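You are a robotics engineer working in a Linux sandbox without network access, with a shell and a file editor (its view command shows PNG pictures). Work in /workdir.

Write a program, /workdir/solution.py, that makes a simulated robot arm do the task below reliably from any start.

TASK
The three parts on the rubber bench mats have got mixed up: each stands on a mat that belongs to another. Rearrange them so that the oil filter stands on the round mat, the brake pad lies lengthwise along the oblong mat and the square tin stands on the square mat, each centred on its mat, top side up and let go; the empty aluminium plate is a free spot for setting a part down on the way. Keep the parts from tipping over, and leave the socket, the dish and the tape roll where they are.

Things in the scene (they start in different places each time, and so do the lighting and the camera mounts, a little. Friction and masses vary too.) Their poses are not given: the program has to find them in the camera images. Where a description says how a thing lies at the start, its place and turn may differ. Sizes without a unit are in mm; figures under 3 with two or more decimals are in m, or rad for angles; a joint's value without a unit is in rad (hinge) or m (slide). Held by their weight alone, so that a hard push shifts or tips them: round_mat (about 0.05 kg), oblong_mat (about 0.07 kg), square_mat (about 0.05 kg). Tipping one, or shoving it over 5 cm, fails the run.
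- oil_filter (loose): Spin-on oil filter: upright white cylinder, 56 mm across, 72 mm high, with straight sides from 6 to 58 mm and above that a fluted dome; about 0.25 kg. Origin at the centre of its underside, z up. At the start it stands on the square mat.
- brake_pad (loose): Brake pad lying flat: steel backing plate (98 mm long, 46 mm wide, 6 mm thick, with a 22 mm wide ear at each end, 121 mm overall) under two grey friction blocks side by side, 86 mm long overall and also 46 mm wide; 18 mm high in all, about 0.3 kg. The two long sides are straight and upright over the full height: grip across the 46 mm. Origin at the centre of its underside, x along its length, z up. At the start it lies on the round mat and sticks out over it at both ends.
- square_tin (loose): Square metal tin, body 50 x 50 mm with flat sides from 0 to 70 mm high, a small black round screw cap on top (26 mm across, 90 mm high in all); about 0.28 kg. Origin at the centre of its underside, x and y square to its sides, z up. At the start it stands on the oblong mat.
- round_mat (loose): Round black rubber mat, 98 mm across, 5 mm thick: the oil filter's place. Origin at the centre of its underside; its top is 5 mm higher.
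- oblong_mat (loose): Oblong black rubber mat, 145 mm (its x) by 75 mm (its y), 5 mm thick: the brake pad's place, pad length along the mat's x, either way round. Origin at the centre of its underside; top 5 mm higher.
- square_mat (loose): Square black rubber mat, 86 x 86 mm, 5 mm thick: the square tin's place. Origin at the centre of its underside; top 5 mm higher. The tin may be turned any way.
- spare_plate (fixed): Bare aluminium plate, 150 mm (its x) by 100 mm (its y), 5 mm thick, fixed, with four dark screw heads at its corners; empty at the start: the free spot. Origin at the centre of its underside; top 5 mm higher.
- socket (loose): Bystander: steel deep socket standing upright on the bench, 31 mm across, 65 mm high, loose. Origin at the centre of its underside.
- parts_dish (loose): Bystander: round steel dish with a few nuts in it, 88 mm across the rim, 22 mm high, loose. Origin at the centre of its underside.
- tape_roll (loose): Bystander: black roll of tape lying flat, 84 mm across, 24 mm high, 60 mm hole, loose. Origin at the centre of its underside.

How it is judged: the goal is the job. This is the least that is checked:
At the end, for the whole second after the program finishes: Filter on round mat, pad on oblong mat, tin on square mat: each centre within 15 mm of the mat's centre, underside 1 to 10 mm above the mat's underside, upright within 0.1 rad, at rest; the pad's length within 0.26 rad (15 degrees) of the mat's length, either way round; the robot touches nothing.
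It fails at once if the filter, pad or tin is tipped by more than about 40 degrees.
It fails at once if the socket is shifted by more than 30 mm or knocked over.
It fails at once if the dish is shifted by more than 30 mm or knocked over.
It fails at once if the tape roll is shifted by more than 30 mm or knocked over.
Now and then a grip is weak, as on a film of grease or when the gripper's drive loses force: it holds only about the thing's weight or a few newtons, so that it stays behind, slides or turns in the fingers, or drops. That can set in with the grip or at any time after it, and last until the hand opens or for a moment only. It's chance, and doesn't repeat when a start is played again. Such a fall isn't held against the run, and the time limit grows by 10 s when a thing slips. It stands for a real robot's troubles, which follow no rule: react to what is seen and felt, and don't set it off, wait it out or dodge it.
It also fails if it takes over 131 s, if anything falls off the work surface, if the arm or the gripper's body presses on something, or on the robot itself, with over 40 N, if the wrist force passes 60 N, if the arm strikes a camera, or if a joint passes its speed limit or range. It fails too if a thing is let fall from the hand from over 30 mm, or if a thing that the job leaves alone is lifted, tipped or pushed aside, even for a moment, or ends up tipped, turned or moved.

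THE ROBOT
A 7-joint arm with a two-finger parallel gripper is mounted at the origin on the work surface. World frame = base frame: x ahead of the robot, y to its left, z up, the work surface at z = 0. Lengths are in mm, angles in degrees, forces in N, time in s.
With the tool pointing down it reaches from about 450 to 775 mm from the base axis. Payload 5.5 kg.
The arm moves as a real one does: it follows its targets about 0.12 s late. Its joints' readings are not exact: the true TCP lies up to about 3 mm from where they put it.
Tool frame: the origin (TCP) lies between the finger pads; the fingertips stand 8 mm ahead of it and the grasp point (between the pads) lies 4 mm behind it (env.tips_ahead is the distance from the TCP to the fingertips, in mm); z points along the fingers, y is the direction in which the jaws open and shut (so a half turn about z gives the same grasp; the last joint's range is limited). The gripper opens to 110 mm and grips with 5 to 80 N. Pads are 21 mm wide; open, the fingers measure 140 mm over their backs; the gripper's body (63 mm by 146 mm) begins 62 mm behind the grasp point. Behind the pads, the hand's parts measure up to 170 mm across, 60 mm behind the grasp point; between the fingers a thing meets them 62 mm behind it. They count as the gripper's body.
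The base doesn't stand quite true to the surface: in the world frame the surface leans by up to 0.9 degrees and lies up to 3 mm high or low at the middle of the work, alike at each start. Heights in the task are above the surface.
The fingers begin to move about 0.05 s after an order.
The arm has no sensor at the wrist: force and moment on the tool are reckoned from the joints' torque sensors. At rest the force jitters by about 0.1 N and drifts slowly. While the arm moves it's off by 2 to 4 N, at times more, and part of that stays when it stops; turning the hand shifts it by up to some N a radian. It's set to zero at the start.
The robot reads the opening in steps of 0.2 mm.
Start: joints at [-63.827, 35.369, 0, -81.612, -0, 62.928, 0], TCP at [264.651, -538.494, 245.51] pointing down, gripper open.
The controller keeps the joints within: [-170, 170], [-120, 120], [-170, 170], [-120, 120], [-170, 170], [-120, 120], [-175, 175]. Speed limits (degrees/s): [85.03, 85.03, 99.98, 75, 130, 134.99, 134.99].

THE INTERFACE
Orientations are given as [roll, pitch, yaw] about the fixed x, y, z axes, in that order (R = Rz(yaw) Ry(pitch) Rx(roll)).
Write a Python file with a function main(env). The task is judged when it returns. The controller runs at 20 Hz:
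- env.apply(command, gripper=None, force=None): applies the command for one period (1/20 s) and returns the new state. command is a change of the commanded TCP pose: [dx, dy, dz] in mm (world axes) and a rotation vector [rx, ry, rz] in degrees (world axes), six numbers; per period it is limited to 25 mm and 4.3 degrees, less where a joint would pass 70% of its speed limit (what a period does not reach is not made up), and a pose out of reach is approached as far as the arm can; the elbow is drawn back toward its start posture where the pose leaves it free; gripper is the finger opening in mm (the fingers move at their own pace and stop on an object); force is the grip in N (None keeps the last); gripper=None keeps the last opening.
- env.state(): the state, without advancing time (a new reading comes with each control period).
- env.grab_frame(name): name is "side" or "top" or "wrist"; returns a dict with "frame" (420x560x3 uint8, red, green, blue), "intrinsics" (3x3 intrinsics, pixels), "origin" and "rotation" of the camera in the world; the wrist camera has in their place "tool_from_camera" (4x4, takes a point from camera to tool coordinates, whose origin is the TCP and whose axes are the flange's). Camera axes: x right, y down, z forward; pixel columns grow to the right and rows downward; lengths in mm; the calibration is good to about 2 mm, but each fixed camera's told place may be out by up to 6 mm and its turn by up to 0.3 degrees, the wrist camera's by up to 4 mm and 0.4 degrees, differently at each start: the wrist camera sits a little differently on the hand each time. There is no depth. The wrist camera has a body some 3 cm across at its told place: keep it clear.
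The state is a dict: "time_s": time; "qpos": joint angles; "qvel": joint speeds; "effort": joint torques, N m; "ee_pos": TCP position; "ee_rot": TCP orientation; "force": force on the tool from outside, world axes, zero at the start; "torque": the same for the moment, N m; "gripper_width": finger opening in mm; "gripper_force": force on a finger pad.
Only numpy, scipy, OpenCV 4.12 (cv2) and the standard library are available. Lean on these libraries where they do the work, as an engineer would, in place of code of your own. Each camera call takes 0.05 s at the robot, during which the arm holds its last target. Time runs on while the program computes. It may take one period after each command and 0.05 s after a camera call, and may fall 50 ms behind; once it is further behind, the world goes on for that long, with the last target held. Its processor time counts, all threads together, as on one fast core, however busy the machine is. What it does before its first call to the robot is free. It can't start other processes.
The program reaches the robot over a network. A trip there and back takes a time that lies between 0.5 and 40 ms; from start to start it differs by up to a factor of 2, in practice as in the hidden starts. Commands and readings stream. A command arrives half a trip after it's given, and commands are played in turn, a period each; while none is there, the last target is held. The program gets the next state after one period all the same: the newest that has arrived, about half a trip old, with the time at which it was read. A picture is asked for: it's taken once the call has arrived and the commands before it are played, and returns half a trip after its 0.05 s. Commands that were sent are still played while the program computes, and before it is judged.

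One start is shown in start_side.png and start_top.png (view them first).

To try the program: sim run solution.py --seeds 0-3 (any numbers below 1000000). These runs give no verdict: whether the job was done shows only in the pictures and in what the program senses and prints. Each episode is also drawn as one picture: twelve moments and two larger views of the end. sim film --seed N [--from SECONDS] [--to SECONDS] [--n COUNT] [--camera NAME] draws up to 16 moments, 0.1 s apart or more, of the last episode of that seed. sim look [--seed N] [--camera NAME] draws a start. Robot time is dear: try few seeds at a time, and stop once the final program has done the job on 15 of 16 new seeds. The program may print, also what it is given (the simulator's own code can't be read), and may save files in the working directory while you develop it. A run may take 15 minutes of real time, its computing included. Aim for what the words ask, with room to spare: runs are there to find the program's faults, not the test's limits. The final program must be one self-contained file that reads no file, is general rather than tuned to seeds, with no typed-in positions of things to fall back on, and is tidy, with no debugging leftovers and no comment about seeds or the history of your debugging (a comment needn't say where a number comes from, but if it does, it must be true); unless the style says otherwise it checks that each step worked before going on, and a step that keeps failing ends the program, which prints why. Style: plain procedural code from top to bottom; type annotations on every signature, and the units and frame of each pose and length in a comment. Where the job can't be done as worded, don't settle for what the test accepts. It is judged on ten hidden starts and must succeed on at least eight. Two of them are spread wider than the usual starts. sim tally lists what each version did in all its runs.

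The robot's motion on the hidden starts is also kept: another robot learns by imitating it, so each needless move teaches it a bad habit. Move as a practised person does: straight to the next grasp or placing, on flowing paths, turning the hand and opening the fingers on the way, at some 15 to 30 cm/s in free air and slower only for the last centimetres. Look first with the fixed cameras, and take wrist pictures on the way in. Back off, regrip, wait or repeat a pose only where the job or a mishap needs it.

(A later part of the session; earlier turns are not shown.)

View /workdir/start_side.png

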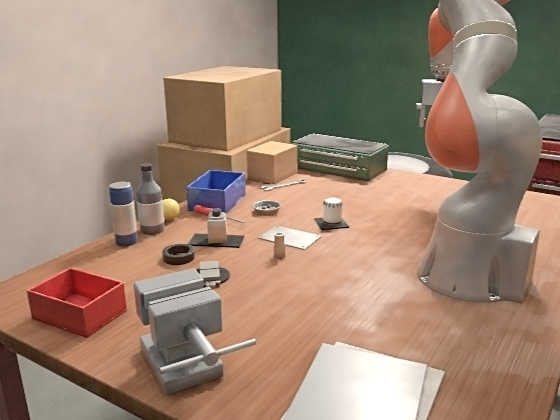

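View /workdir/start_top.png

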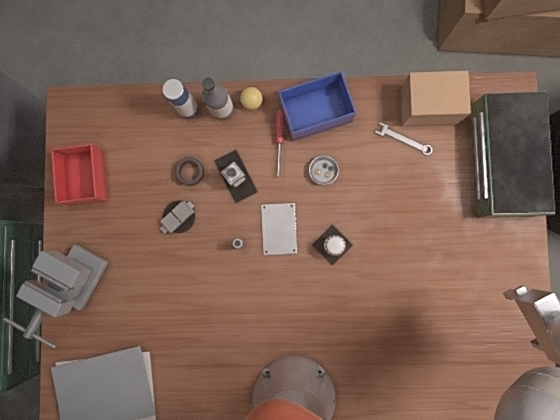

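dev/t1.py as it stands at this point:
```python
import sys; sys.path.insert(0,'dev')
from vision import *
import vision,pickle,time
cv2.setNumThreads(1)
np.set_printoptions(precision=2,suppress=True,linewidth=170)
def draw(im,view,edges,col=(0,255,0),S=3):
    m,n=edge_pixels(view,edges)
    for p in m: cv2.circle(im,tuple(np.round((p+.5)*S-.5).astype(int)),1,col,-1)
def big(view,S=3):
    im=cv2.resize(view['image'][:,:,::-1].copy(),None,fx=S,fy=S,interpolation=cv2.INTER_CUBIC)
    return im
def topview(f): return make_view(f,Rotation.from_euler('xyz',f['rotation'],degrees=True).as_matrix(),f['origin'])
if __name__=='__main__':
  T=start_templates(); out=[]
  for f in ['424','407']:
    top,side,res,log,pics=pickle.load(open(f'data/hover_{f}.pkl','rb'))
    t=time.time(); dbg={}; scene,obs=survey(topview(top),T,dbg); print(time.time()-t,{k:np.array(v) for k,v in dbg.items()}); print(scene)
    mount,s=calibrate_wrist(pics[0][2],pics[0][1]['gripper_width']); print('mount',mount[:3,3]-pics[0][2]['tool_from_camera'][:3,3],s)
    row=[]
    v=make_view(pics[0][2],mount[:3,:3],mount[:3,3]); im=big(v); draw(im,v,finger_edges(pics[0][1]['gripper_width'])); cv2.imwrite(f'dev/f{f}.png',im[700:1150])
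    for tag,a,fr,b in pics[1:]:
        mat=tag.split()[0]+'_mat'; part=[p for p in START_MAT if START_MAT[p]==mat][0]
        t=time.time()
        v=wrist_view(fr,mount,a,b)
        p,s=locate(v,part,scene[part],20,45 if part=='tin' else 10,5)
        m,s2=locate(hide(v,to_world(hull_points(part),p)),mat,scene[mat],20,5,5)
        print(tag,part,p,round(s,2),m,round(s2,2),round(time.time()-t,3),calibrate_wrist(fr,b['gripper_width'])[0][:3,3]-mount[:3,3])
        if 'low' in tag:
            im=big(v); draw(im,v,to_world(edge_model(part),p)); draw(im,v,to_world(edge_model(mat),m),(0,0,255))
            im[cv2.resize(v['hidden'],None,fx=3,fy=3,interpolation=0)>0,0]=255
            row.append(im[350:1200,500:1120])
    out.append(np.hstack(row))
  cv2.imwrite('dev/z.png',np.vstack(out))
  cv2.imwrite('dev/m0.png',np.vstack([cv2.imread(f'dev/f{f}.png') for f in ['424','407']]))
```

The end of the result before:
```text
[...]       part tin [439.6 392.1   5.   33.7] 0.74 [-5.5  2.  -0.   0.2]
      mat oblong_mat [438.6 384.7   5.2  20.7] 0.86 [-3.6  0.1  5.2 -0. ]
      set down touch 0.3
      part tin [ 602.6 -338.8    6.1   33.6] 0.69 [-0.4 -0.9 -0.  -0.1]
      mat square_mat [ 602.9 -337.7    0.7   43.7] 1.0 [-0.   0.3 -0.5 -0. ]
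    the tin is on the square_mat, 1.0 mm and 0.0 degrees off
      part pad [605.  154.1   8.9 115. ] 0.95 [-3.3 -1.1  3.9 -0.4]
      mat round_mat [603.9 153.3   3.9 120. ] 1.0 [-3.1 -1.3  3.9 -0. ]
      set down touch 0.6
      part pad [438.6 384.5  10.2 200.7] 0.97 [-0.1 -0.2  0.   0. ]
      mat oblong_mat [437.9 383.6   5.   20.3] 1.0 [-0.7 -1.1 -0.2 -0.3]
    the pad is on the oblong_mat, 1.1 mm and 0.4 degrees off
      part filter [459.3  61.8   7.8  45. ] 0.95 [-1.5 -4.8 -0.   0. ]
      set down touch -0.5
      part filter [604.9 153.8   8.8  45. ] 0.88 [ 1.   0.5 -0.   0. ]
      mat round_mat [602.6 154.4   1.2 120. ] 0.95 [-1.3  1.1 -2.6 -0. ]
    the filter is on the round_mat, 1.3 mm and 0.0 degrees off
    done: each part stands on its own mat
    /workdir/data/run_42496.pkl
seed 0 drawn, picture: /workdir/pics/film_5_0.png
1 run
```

View /workdir/pics/film_5_0.png

```bash
cd /workdir; python3 -c "import matplotlib" ; cat > dev/plot.py <<'E'
import pickle,sys,numpy as np,cv2
log,pics=pickle.load(open(sys.argv[1],'rb'))
t=np.array([s['time_s'] for _,_,s in log]); P=np.array([s['ee_pos'] for _,_,s in log]); F=np.array([s['force'] for _,_,s in log])
V=np.r_[0,np.linalg.norm(np.diff(P,axis=0),axis=1)/np.diff(t)]
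W=np.array([s['gripper_width'] for _,_,s in log]); Y=np.array([s['ee_rot'][2]%360 for _,_,s in log])
C=np.cumsum([c[:3] for c,_,_ in log],axis=0)+pics[0][3]['ee_pos']
rows=[]
for name,ys in (('z',[P[:,2]]),('speed',[V]),('F',F.T),('w',[W]),('yaw',[Y])):
    im=np.full((200,1800,3),255,np.uint8); lo=min(y.min() for y in ys); hi=max(y.max() for y in ys)
    for n,a,f,b in pics: x=int(b['time_s']/t[-1]*1790); cv2.line(im,(x,0),(x,200),(200,200,200))
    for y,c in zip(ys,[(0,0,0),(0,160,0),(255,0,0)]):
        cv2.polylines(im,[np.c_[t/t[-1]*1790,195-(y-lo)/(hi-lo)*190].astype(np.int32)],False,c,1,cv2.LINE_AA)
    cv2.putText(im,f'{name} {lo:.0f}..{hi:.0f} T={t[-1]:.1f}',(5,15),0,.5,(0,0,255)); rows.append(im)
cv2.imwrite('dev/z.png',np.vstack(rows))
ims=[cv2.resize(f['frame'][:,:,::-1],None,fx=.7,fy=.7,interpolation=cv2.INTER_AREA) for n,a,f,b in pics]
while len(ims)%4: ims.append(ims[0]*0)
cv2.imwrite('dev/m0.png',np.vstack([np.hstack(ims[i:i+4]) for i in range(0,len(ims),4)]))
np.set_printoptions(precision=1,suppress=True,linewidth=170)
if len(sys.argv)>2:
  for i in np.flatnonzero((t>float(sys.argv[2]))&(t<float(sys.argv[3]))): print(round(t[i],2),C[i],P[i]-C[i],F[i],log[i][1],round(W[i],1),round(log[i][2]['gripper_force'],1))
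E
python3 dev/plot.py data/run_42496.pkl 2.8 8
```

View /workdir/dev/z.png

View /workdir/dev/m0.png

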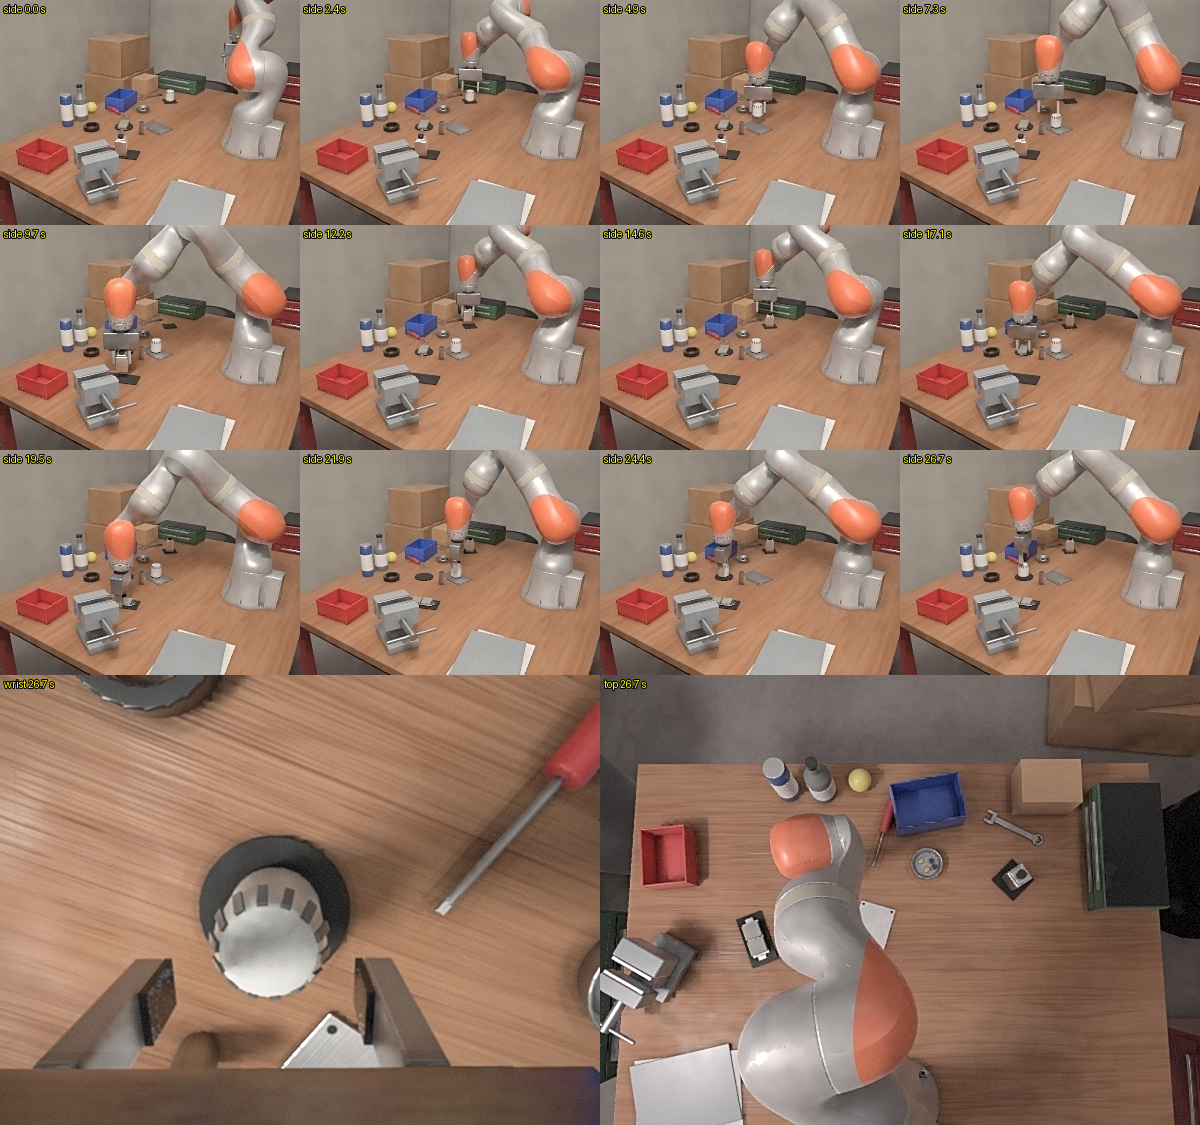

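```text
2.82 [ 601.2 -335.4   41.2] [-0.1  0.   2.9] [-0.7  0.  -0.5] 82.0 82.0 0.0
2.87 [ 601.2 -335.4   40.2] [-0.   0.   2.4] [-1.1 -0.4 -0.3] 82.0 82.0 0.0
2.92 [ 601.2 -335.4   40.2] [-0.   0.   1.2] [-0.1  0.4 -0.7] 0.0 82.0 0.0
2.97 [ 601.2 -335.4   40.2] [-0.   0.   0.5] [ 0.1  0.6 -0.1] 0.0 72.8 0.0
3.02 [ 601.2 -335.4   40.2] [-0.1  0.   0.2] [-11.2  -4.2   5.7] 0.0 56.1 5.6
3.07 [ 601.2 -335.4   40.2] [-0.1  0.   0.2] [-2.   1.4  4.7] 0.0 55.7 22.0
3.12 [ 601.1 -335.3   41.7] [-0.1 -0.  -1.3] [-1.3  1.1  1.9] 0.0 55.7 22.0
3.17 [ 601.1 -335.3   44.3] [-0.1 -0.  -3.6] [ 0.6  0.4 -4.4] 0.0 55.7 22.0
3.22 [ 601.1 -335.1   49.2] [-0.1 -0.1 -7.1] [ 0.3  0.3 -4.2] 0.0 55.7 22.0
3.27 [ 600.9 -334.6   56. ] [ -0.   -0.5 -11. ] [-0.2  0.3 -4.2] 0.0 55.7 22.0
3.32 [ 600.4 -333.1   63.3] [  0.4  -1.7 -13.7] [-1.   0.  -4.8] 0.0 55.7 22.0
3.37 [ 599.5 -330.5   68.3] [  1.   -3.6 -12.8] [-1.1 -2.1 -3.5] 0.0 55.7 22.0
3.42 [ 598.2 -326.6   71.8] [  2.   -6.  -10.1] [-0.7 -0.9 -2.8] 0.0 55.7 22.0
3.47 [ 596.2 -320.8   74.1] [ 3.2 -9.3 -7.4] [-1.5  0.1 -0.9] 0.0 55.7 22.0
3.52 [ 593.4 -312.7   75.3] [  4.6 -13.4  -4.9] [-0.6 -1.2 -2. ] 0.0 55.7 22.0
3.57 [ 590.  -302.7   75.8] [  6.  -17.6  -2.9] [-0.4 -2.5 -2. ] 0.0 55.7 22.0
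3.62 [ 585.9 -290.9   76.2] [  7.4 -21.6  -1.7] [ 0.1 -3.8 -3.7] 0.0 55.7 22.0
3.67 [ 581.6 -278.3   76.4] [  8.5 -24.5  -1.1] [-0.5 -1.3 -2.1] 0.0 55.7 22.0
3.72 [ 577.1 -265.2   76.7] [  9.2 -26.4  -0.9] [ 0.1 -1.5 -4.2] 0.0 55.7 22.0
3.77 [ 572.6 -252.    77. ] [  9.6 -27.3  -0.8] [-0.2 -1.8 -2.3] 0.0 55.7 22.0
3.82 [ 568.1 -238.9   77.3] [  9.8 -27.7  -0.7] [ 1.1 -1.3 -2.5] 0.0 55.7 22.0
3.87 [ 563.6 -225.7   77.6] [  9.9 -27.8  -0.7] [-1.1 -0.  -3.6] 0.0 55.7 22.0
3.92 [ 559.1 -212.6   77.9] [  9.9 -27.8  -0.7] [-0.8  1.  -3.2] 0.0 55.7 22.0
3.97 [ 554.6 -199.4   78.2] [  9.9 -27.8  -0.7] [-0.7 -0.  -3.6] 0.0 55.7 22.0
4.02 [ 550.1 -186.2   78.5] [  9.9 -27.8  -0.7] [-0.8  1.6 -2.9] 0.0 55.7 22.0
4.07 [ 545.6 -173.1   78.7] [  9.9 -27.8  -0.7] [-0.8  0.4 -2.7] 0.0 55.7 22.0
4.12 [ 541.1 -159.9   79. ] [  9.9 -27.8  -0.7] [ 0.6 -1.1 -2.9] 0.0 55.7 22.0
4.17 [ 536.6 -146.8   79.3] [  9.9 -27.8  -0.7] [-1.   0.7 -3.5] 0.0 55.7 22.0
4.22 [ 532.1 -133.6   79.6] [  9.9 -27.8  -0.7] [ 1.1  0.1 -2.7] 0.0 55.7 22.0
4.27 [ 527.6 -120.5   79.9] [  9.9 -27.8  -0.7] [-0.3 -0.5 -3.9] 0.0 55.7 22.0
4.32 [ 523.1 -107.3   80.2] [  9.9 -27.8  -0.7] [-1.4  0.7 -3.9] 0.0 55.7 22.0
4.37 [518.6 -94.2  80.5] [  9.9 -27.8  -0.7] [-1.3 -0.7 -3.7] 0.0 55.7 22.0
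4.42 [514.1 -81.   80.8] [  9.9 -27.8  -0.7] [-0.4  0.8 -3.3] 0.0 55.7 22.0
4.47 [509.5 -67.9  81. ] [  9.9 -27.8  -0.7] [ 0.1 -0.4 -1.8] 0.0 55.7 22.0
4.52 [505.  -54.7  81.3] [  9.9 -27.8  -0.7] [-1.  -0.6 -2.4] 0.0 55.7 22.0
4.57 [500.5 -41.5  81.6] [  9.9 -27.8  -0.7] [-0.1 -0.3 -3.3] 0.0 55.7 22.0
4.62 [496.  -28.4  81.9] [  9.9 -27.8  -0.7] [-2.1 -0.1 -2.9] 0.0 55.7 22.0
4.67 [491.5 -15.2  82.2] [  9.9 -27.8  -0.7] [-0.9  0.6 -4. ] 0.0 55.7 22.0
4.72 [487.   -2.1  82.5] [  9.9 -27.8  -0.7] [-0.2 -0.2 -2.3] 0.0 55.7 22.0
4.77 [482.5  11.1  82.8] [  9.9 -27.8  -0.7] [-0.8 -0.3 -3.3] 0.0 55.7 22.0
4.82 [478.1  24.1  83.1] [  9.8 -27.7  -0.7] [ 0.  -0.4 -3.2] 0.0 55.7 22.0
4.87 [474.1  35.7  83.2] [  9.3 -26.2  -0.6] [-1.5 -0.3 -3.2] 0.0 55.7 22.0
4.92 [470.8  45.4  83.1] [  8.3 -23.4  -0.2] [ 0.1  1.7 -2.7] 0.0 55.7 22.0
4.97 [468.1  53.2  82.1] [  7.1 -19.8   0.9] [-1.9  1.3 -2.5] 0.0 55.7 22.0
5.02 [466.1  58.9  80. ] [  5.6 -15.7   2.7] [-1.6  2.3 -2.4] 0.0 55.7 22.0
5.12 [464.7  60.8  73.8] [ 2.6 -5.1  6.7] [-1.7  1.7 -0.9] 0.0 55.7 22.0
5.17 [463.2  62.7  67.2] [ 3.  -4.3 10.7] [-1.3 -0.8  0.7] 0.0 55.7 22.0
5.22 [462.2  64.   62. ] [ 2.8 -3.6 11.3] [-0.7 -0.  -0.5] 0.0 55.7 22.0
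5.27 [461.5  64.9  57.8] [ 2.1 -2.7 10.2] [-0.5  0.1 -2.4] 0.0 55.7 22.0
5.32 [461.1  65.3  54.5] [ 1.4 -1.8  8.7] [-0.1  1.2 -4.9] 0.0 55.7 22.0
5.37 [460.9  65.6  51.8] [ 0.8 -1.1  7.1] [-1.1  1.2 -2.7] 0.0 55.7 22.0
5.42 [460.8  65.7  49.7] [ 0.4 -0.7  5.7] [-1.2  0.2 -3.1] 0.0 55.7 22.0
5.47 [460.8  65.8  48.1] [ 0.2 -0.4  4.5] [-0.9  0.5 -2.6] 0.0 55.7 22.0
5.52 [460.7  65.9  46.7] [ 0.1 -0.2  3.6] [-0.4 -0.5 -3.3] 0.0 55.7 22.0
5.57 [460.7  65.9  45.8] [ 0.  -0.1  2.8] [-0.6 -0.1 -3.1] 0.0 55.7 22.0
5.62 [460.7  65.9  44.8] [-0.  -0.1  2.3] [-1.3  0.3 -2.6] 0.0 55.7 22.0
5.67 [460.7  65.9  43.8] [-0.1 -0.1  2.1] [-0.2  0.  -2.4] 0.0 55.7 22.0
5.72 [460.7  65.9  42.8] [-0.1 -0.   2.1] [ 0.1 -0.2 -3.1] 0.0 55.7 22.0
5.77 [460.7  65.9  41.8] [-0.1 -0.   2.1] [-0.6  0.4 -2.6] 0.0 55.7 22.0
5.82 [460.7  65.9  40.8] [-0.1 -0.   2.1] [-0.7  0.9 -2.8] 0.0 55.7 22.0
5.87 [460.7  65.9  39.8] [-0.  -0.1  2.2] [-9.3 -1.3 46.3] 0.0 55.7 22.0
5.92 [460.7  65.9  42.3] [ 0.  -0.1 -0.8] [-9.2 -2.6 45.8] 0.0 55.7 22.0
5.97 [460.7  65.9  42.3] [-0.  -0.1 -0.6] [-3.4 -1.5 13.2] 74.0 55.7 22.0
6.02 [460.7  65.9  42.3] [ 0.1 -0.  -0.4] [-0.6  0.7 -0.5] 74.0 64.4 0.0
6.07 [460.7  65.9  42.3] [ 0.1  0.  -0.2] [-0.2  0.8 -0.5] 74.0 70.7 0.0
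6.12 [460.7  65.9  42.3] [ 0.   0.  -0.1] [-0.3  0.9 -1. ] 74.0 72.8 0.0
6.17 [460.7  65.9  42.3] [ 0.  0. -0.] [-0.4  0.9 -0.9] 74.0 73.6 0.0
6.22 [460.7  65.9  42.3] [ 0.  0. -0.] [-0.2  0.8 -1. ] 74.0 73.8 0.0
6.27 [460.7  65.9  43.7] [ 0.   0.  -1.3] [-0.2  0.6 -1.7] 74.0 74.1 0.0
6.32 [460.7  65.9  45.8] [-0.   0.  -2.9] [-0.2  1.1 -1.7] 74.0 74.1 0.0
6.37 [460.7  65.9  49.6] [-0.1 -0.  -5.5] [ 0.3  0.9 -2.1] 74.0 74.1 0.0
6.42 [460.7  65.9  55.2] [-0.1 -0.  -8.7] [-1.   0.3 -2.4] 74.0 74.1 0.0
6.47 [460.7  65.9  62.4] [ -0.1   0.  -12.1] [-1.2  0.7 -2.3] 74.0 74.1 0.0
6.52 [460.7  65.9  71.2] [ -0.1   0.  -15.6] [-0.7  0.4 -2.8] 74.0 74.1 0.0
6.57 [460.7  65.9  81.6] [ -0.1   0.  -19. ] [-1.2  0.5 -3.3] 74.0 74.1 0.0
6.62 [460.7  65.9  91.3] [ -0.1   0.  -20.2] [-1.2  1.3 -1.6] 74.0 74.1 0.0
6.67 [460.7  65.9  99.4] [  0.1   0.  -18.9] [-0.5  1.5 -0.9] 74.0 74.1 0.0
6.72 [460.7  65.9 105.8] [  0.1   0.  -16.4] [-0.8  0.9 -0.5] 74.0 74.1 0.0
6.82 [460.5  69.  112. ] [ 0.5 -3.  -9.7] [-1.4 -0.6 -1.5] 76.0 74.1 0.0
6.87 [460.3  73.1 116.7] [  0.4  -6.  -10.1] [-1.7  0.4 -1.9] 76.0 75.3 0.0
6.92 [460.1  78.7 120. ] [ 0.5 -9.  -8.7] [-1.  -0.8  0.2] 76.0 75.7 0.0
6.97 [459.7  86.7 122.3] [  0.7 -13.1  -6.8] [-1.3 -2.2 -0.3] 76.0 76.0 0.0
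7.02 [459.2  96.9 123.8] [  1.  -17.6  -4.9] [-0.5 -2.6 -1. ] 76.0 76.0 0.0
7.07 [458.6 109.1 125.1] [  1.3 -22.   -3.7] [-1.2 -1.7 -0.4] 76.0 76.0 0.0
7.12 [457.9 122.8 126.5] [  1.5 -25.9  -3.2] [-0.5 -1.1  0. ] 76.0 76.0 0.0
7.17 [457.3 136.7 127.8] [  1.7 -28.   -3. ] [ 0.1 -0.6 -0.1] 76.0 76.0 0.0
7.22 [456.6 150.6 129.2] [  1.7 -29.   -3. ] [-0.5  0.2 -0.8] 76.0 76.0 0.0
7.27 [455.9 164.4 130.6] [  1.8 -29.3  -3. ] [-0.6  0.8  0.3] 76.0 76.0 0.0
7.32 [455.3 178.3 132. ] [  1.8 -29.5  -2.9] [-0.8 -0.9 -0.7] 76.0 76.0 0.0
7.37 [454.6 192.1 133.3] [  1.8 -29.5  -2.9] [-0.8  0.3 -0.2] 76.0 76.0 0.0
7.42 [454.  206.  134.7] [  1.8 -29.6  -2.9] [-1.7 -1.1 -1.1] 76.0 76.0 0.0
7.47 [453.3 219.8 136.1] [  1.8 -29.6  -2.9] [ 0.5 -0.1 -1.1] 76.0 76.0 0.0
7.52 [452.6 233.7 137.5] [  1.8 -29.6  -2.9] [-0.2  0.5 -0.6] 76.0 76.0 0.0
7.57 [452.  247.6 138.9] [  1.8 -29.6  -2.9] [-0.8  0.1 -0.5] 76.0 76.0 0.0
7.62 [451.3 261.4 140.2] [  1.8 -29.6  -2.9] [-0.1  0.2 -0.8] 76.0 76.0 0.0
7.67 [450.6 275.3 141.6] [  1.8 -29.6  -2.9] [-0.7  1.  -0.9] 76.0 76.0 0.0
7.72 [450.  289.1 143. ] [  1.8 -29.6  -2.9] [-0.5  0.  -1.3] 76.0 76.0 0.0
7.77 [449.3 303.  144.4] [  1.8 -29.6  -3. ] [-0.2  0.5 -1. ] 76.0 76.0 0.0
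7.82 [448.6 316.8 145.7] [  1.8 -29.6  -3. ] [-1.  -1.8 -0.3] 76.0 76.0 0.0
7.87 [448.  330.7 147.1] [  1.8 -29.6  -2.9] [-0.8  0.3 -0.4] 76.0 76.0 0.0
7.92 [447.3 344.4 148.5] [  1.8 -29.4  -2.9] [-0.7  1.  -1.5] 76.0 76.0 0.0
7.97 [446.7 356.5 149.6] [  1.7 -27.8  -2.7] [-1.6 -0.1 -0.1] 76.0 76.0 0.0
Traceback (most recent call last):
  File "<string>", line 1, in <module>
    import matplotlib
ModuleNotFoundError: No module named 'matplotlib'
```

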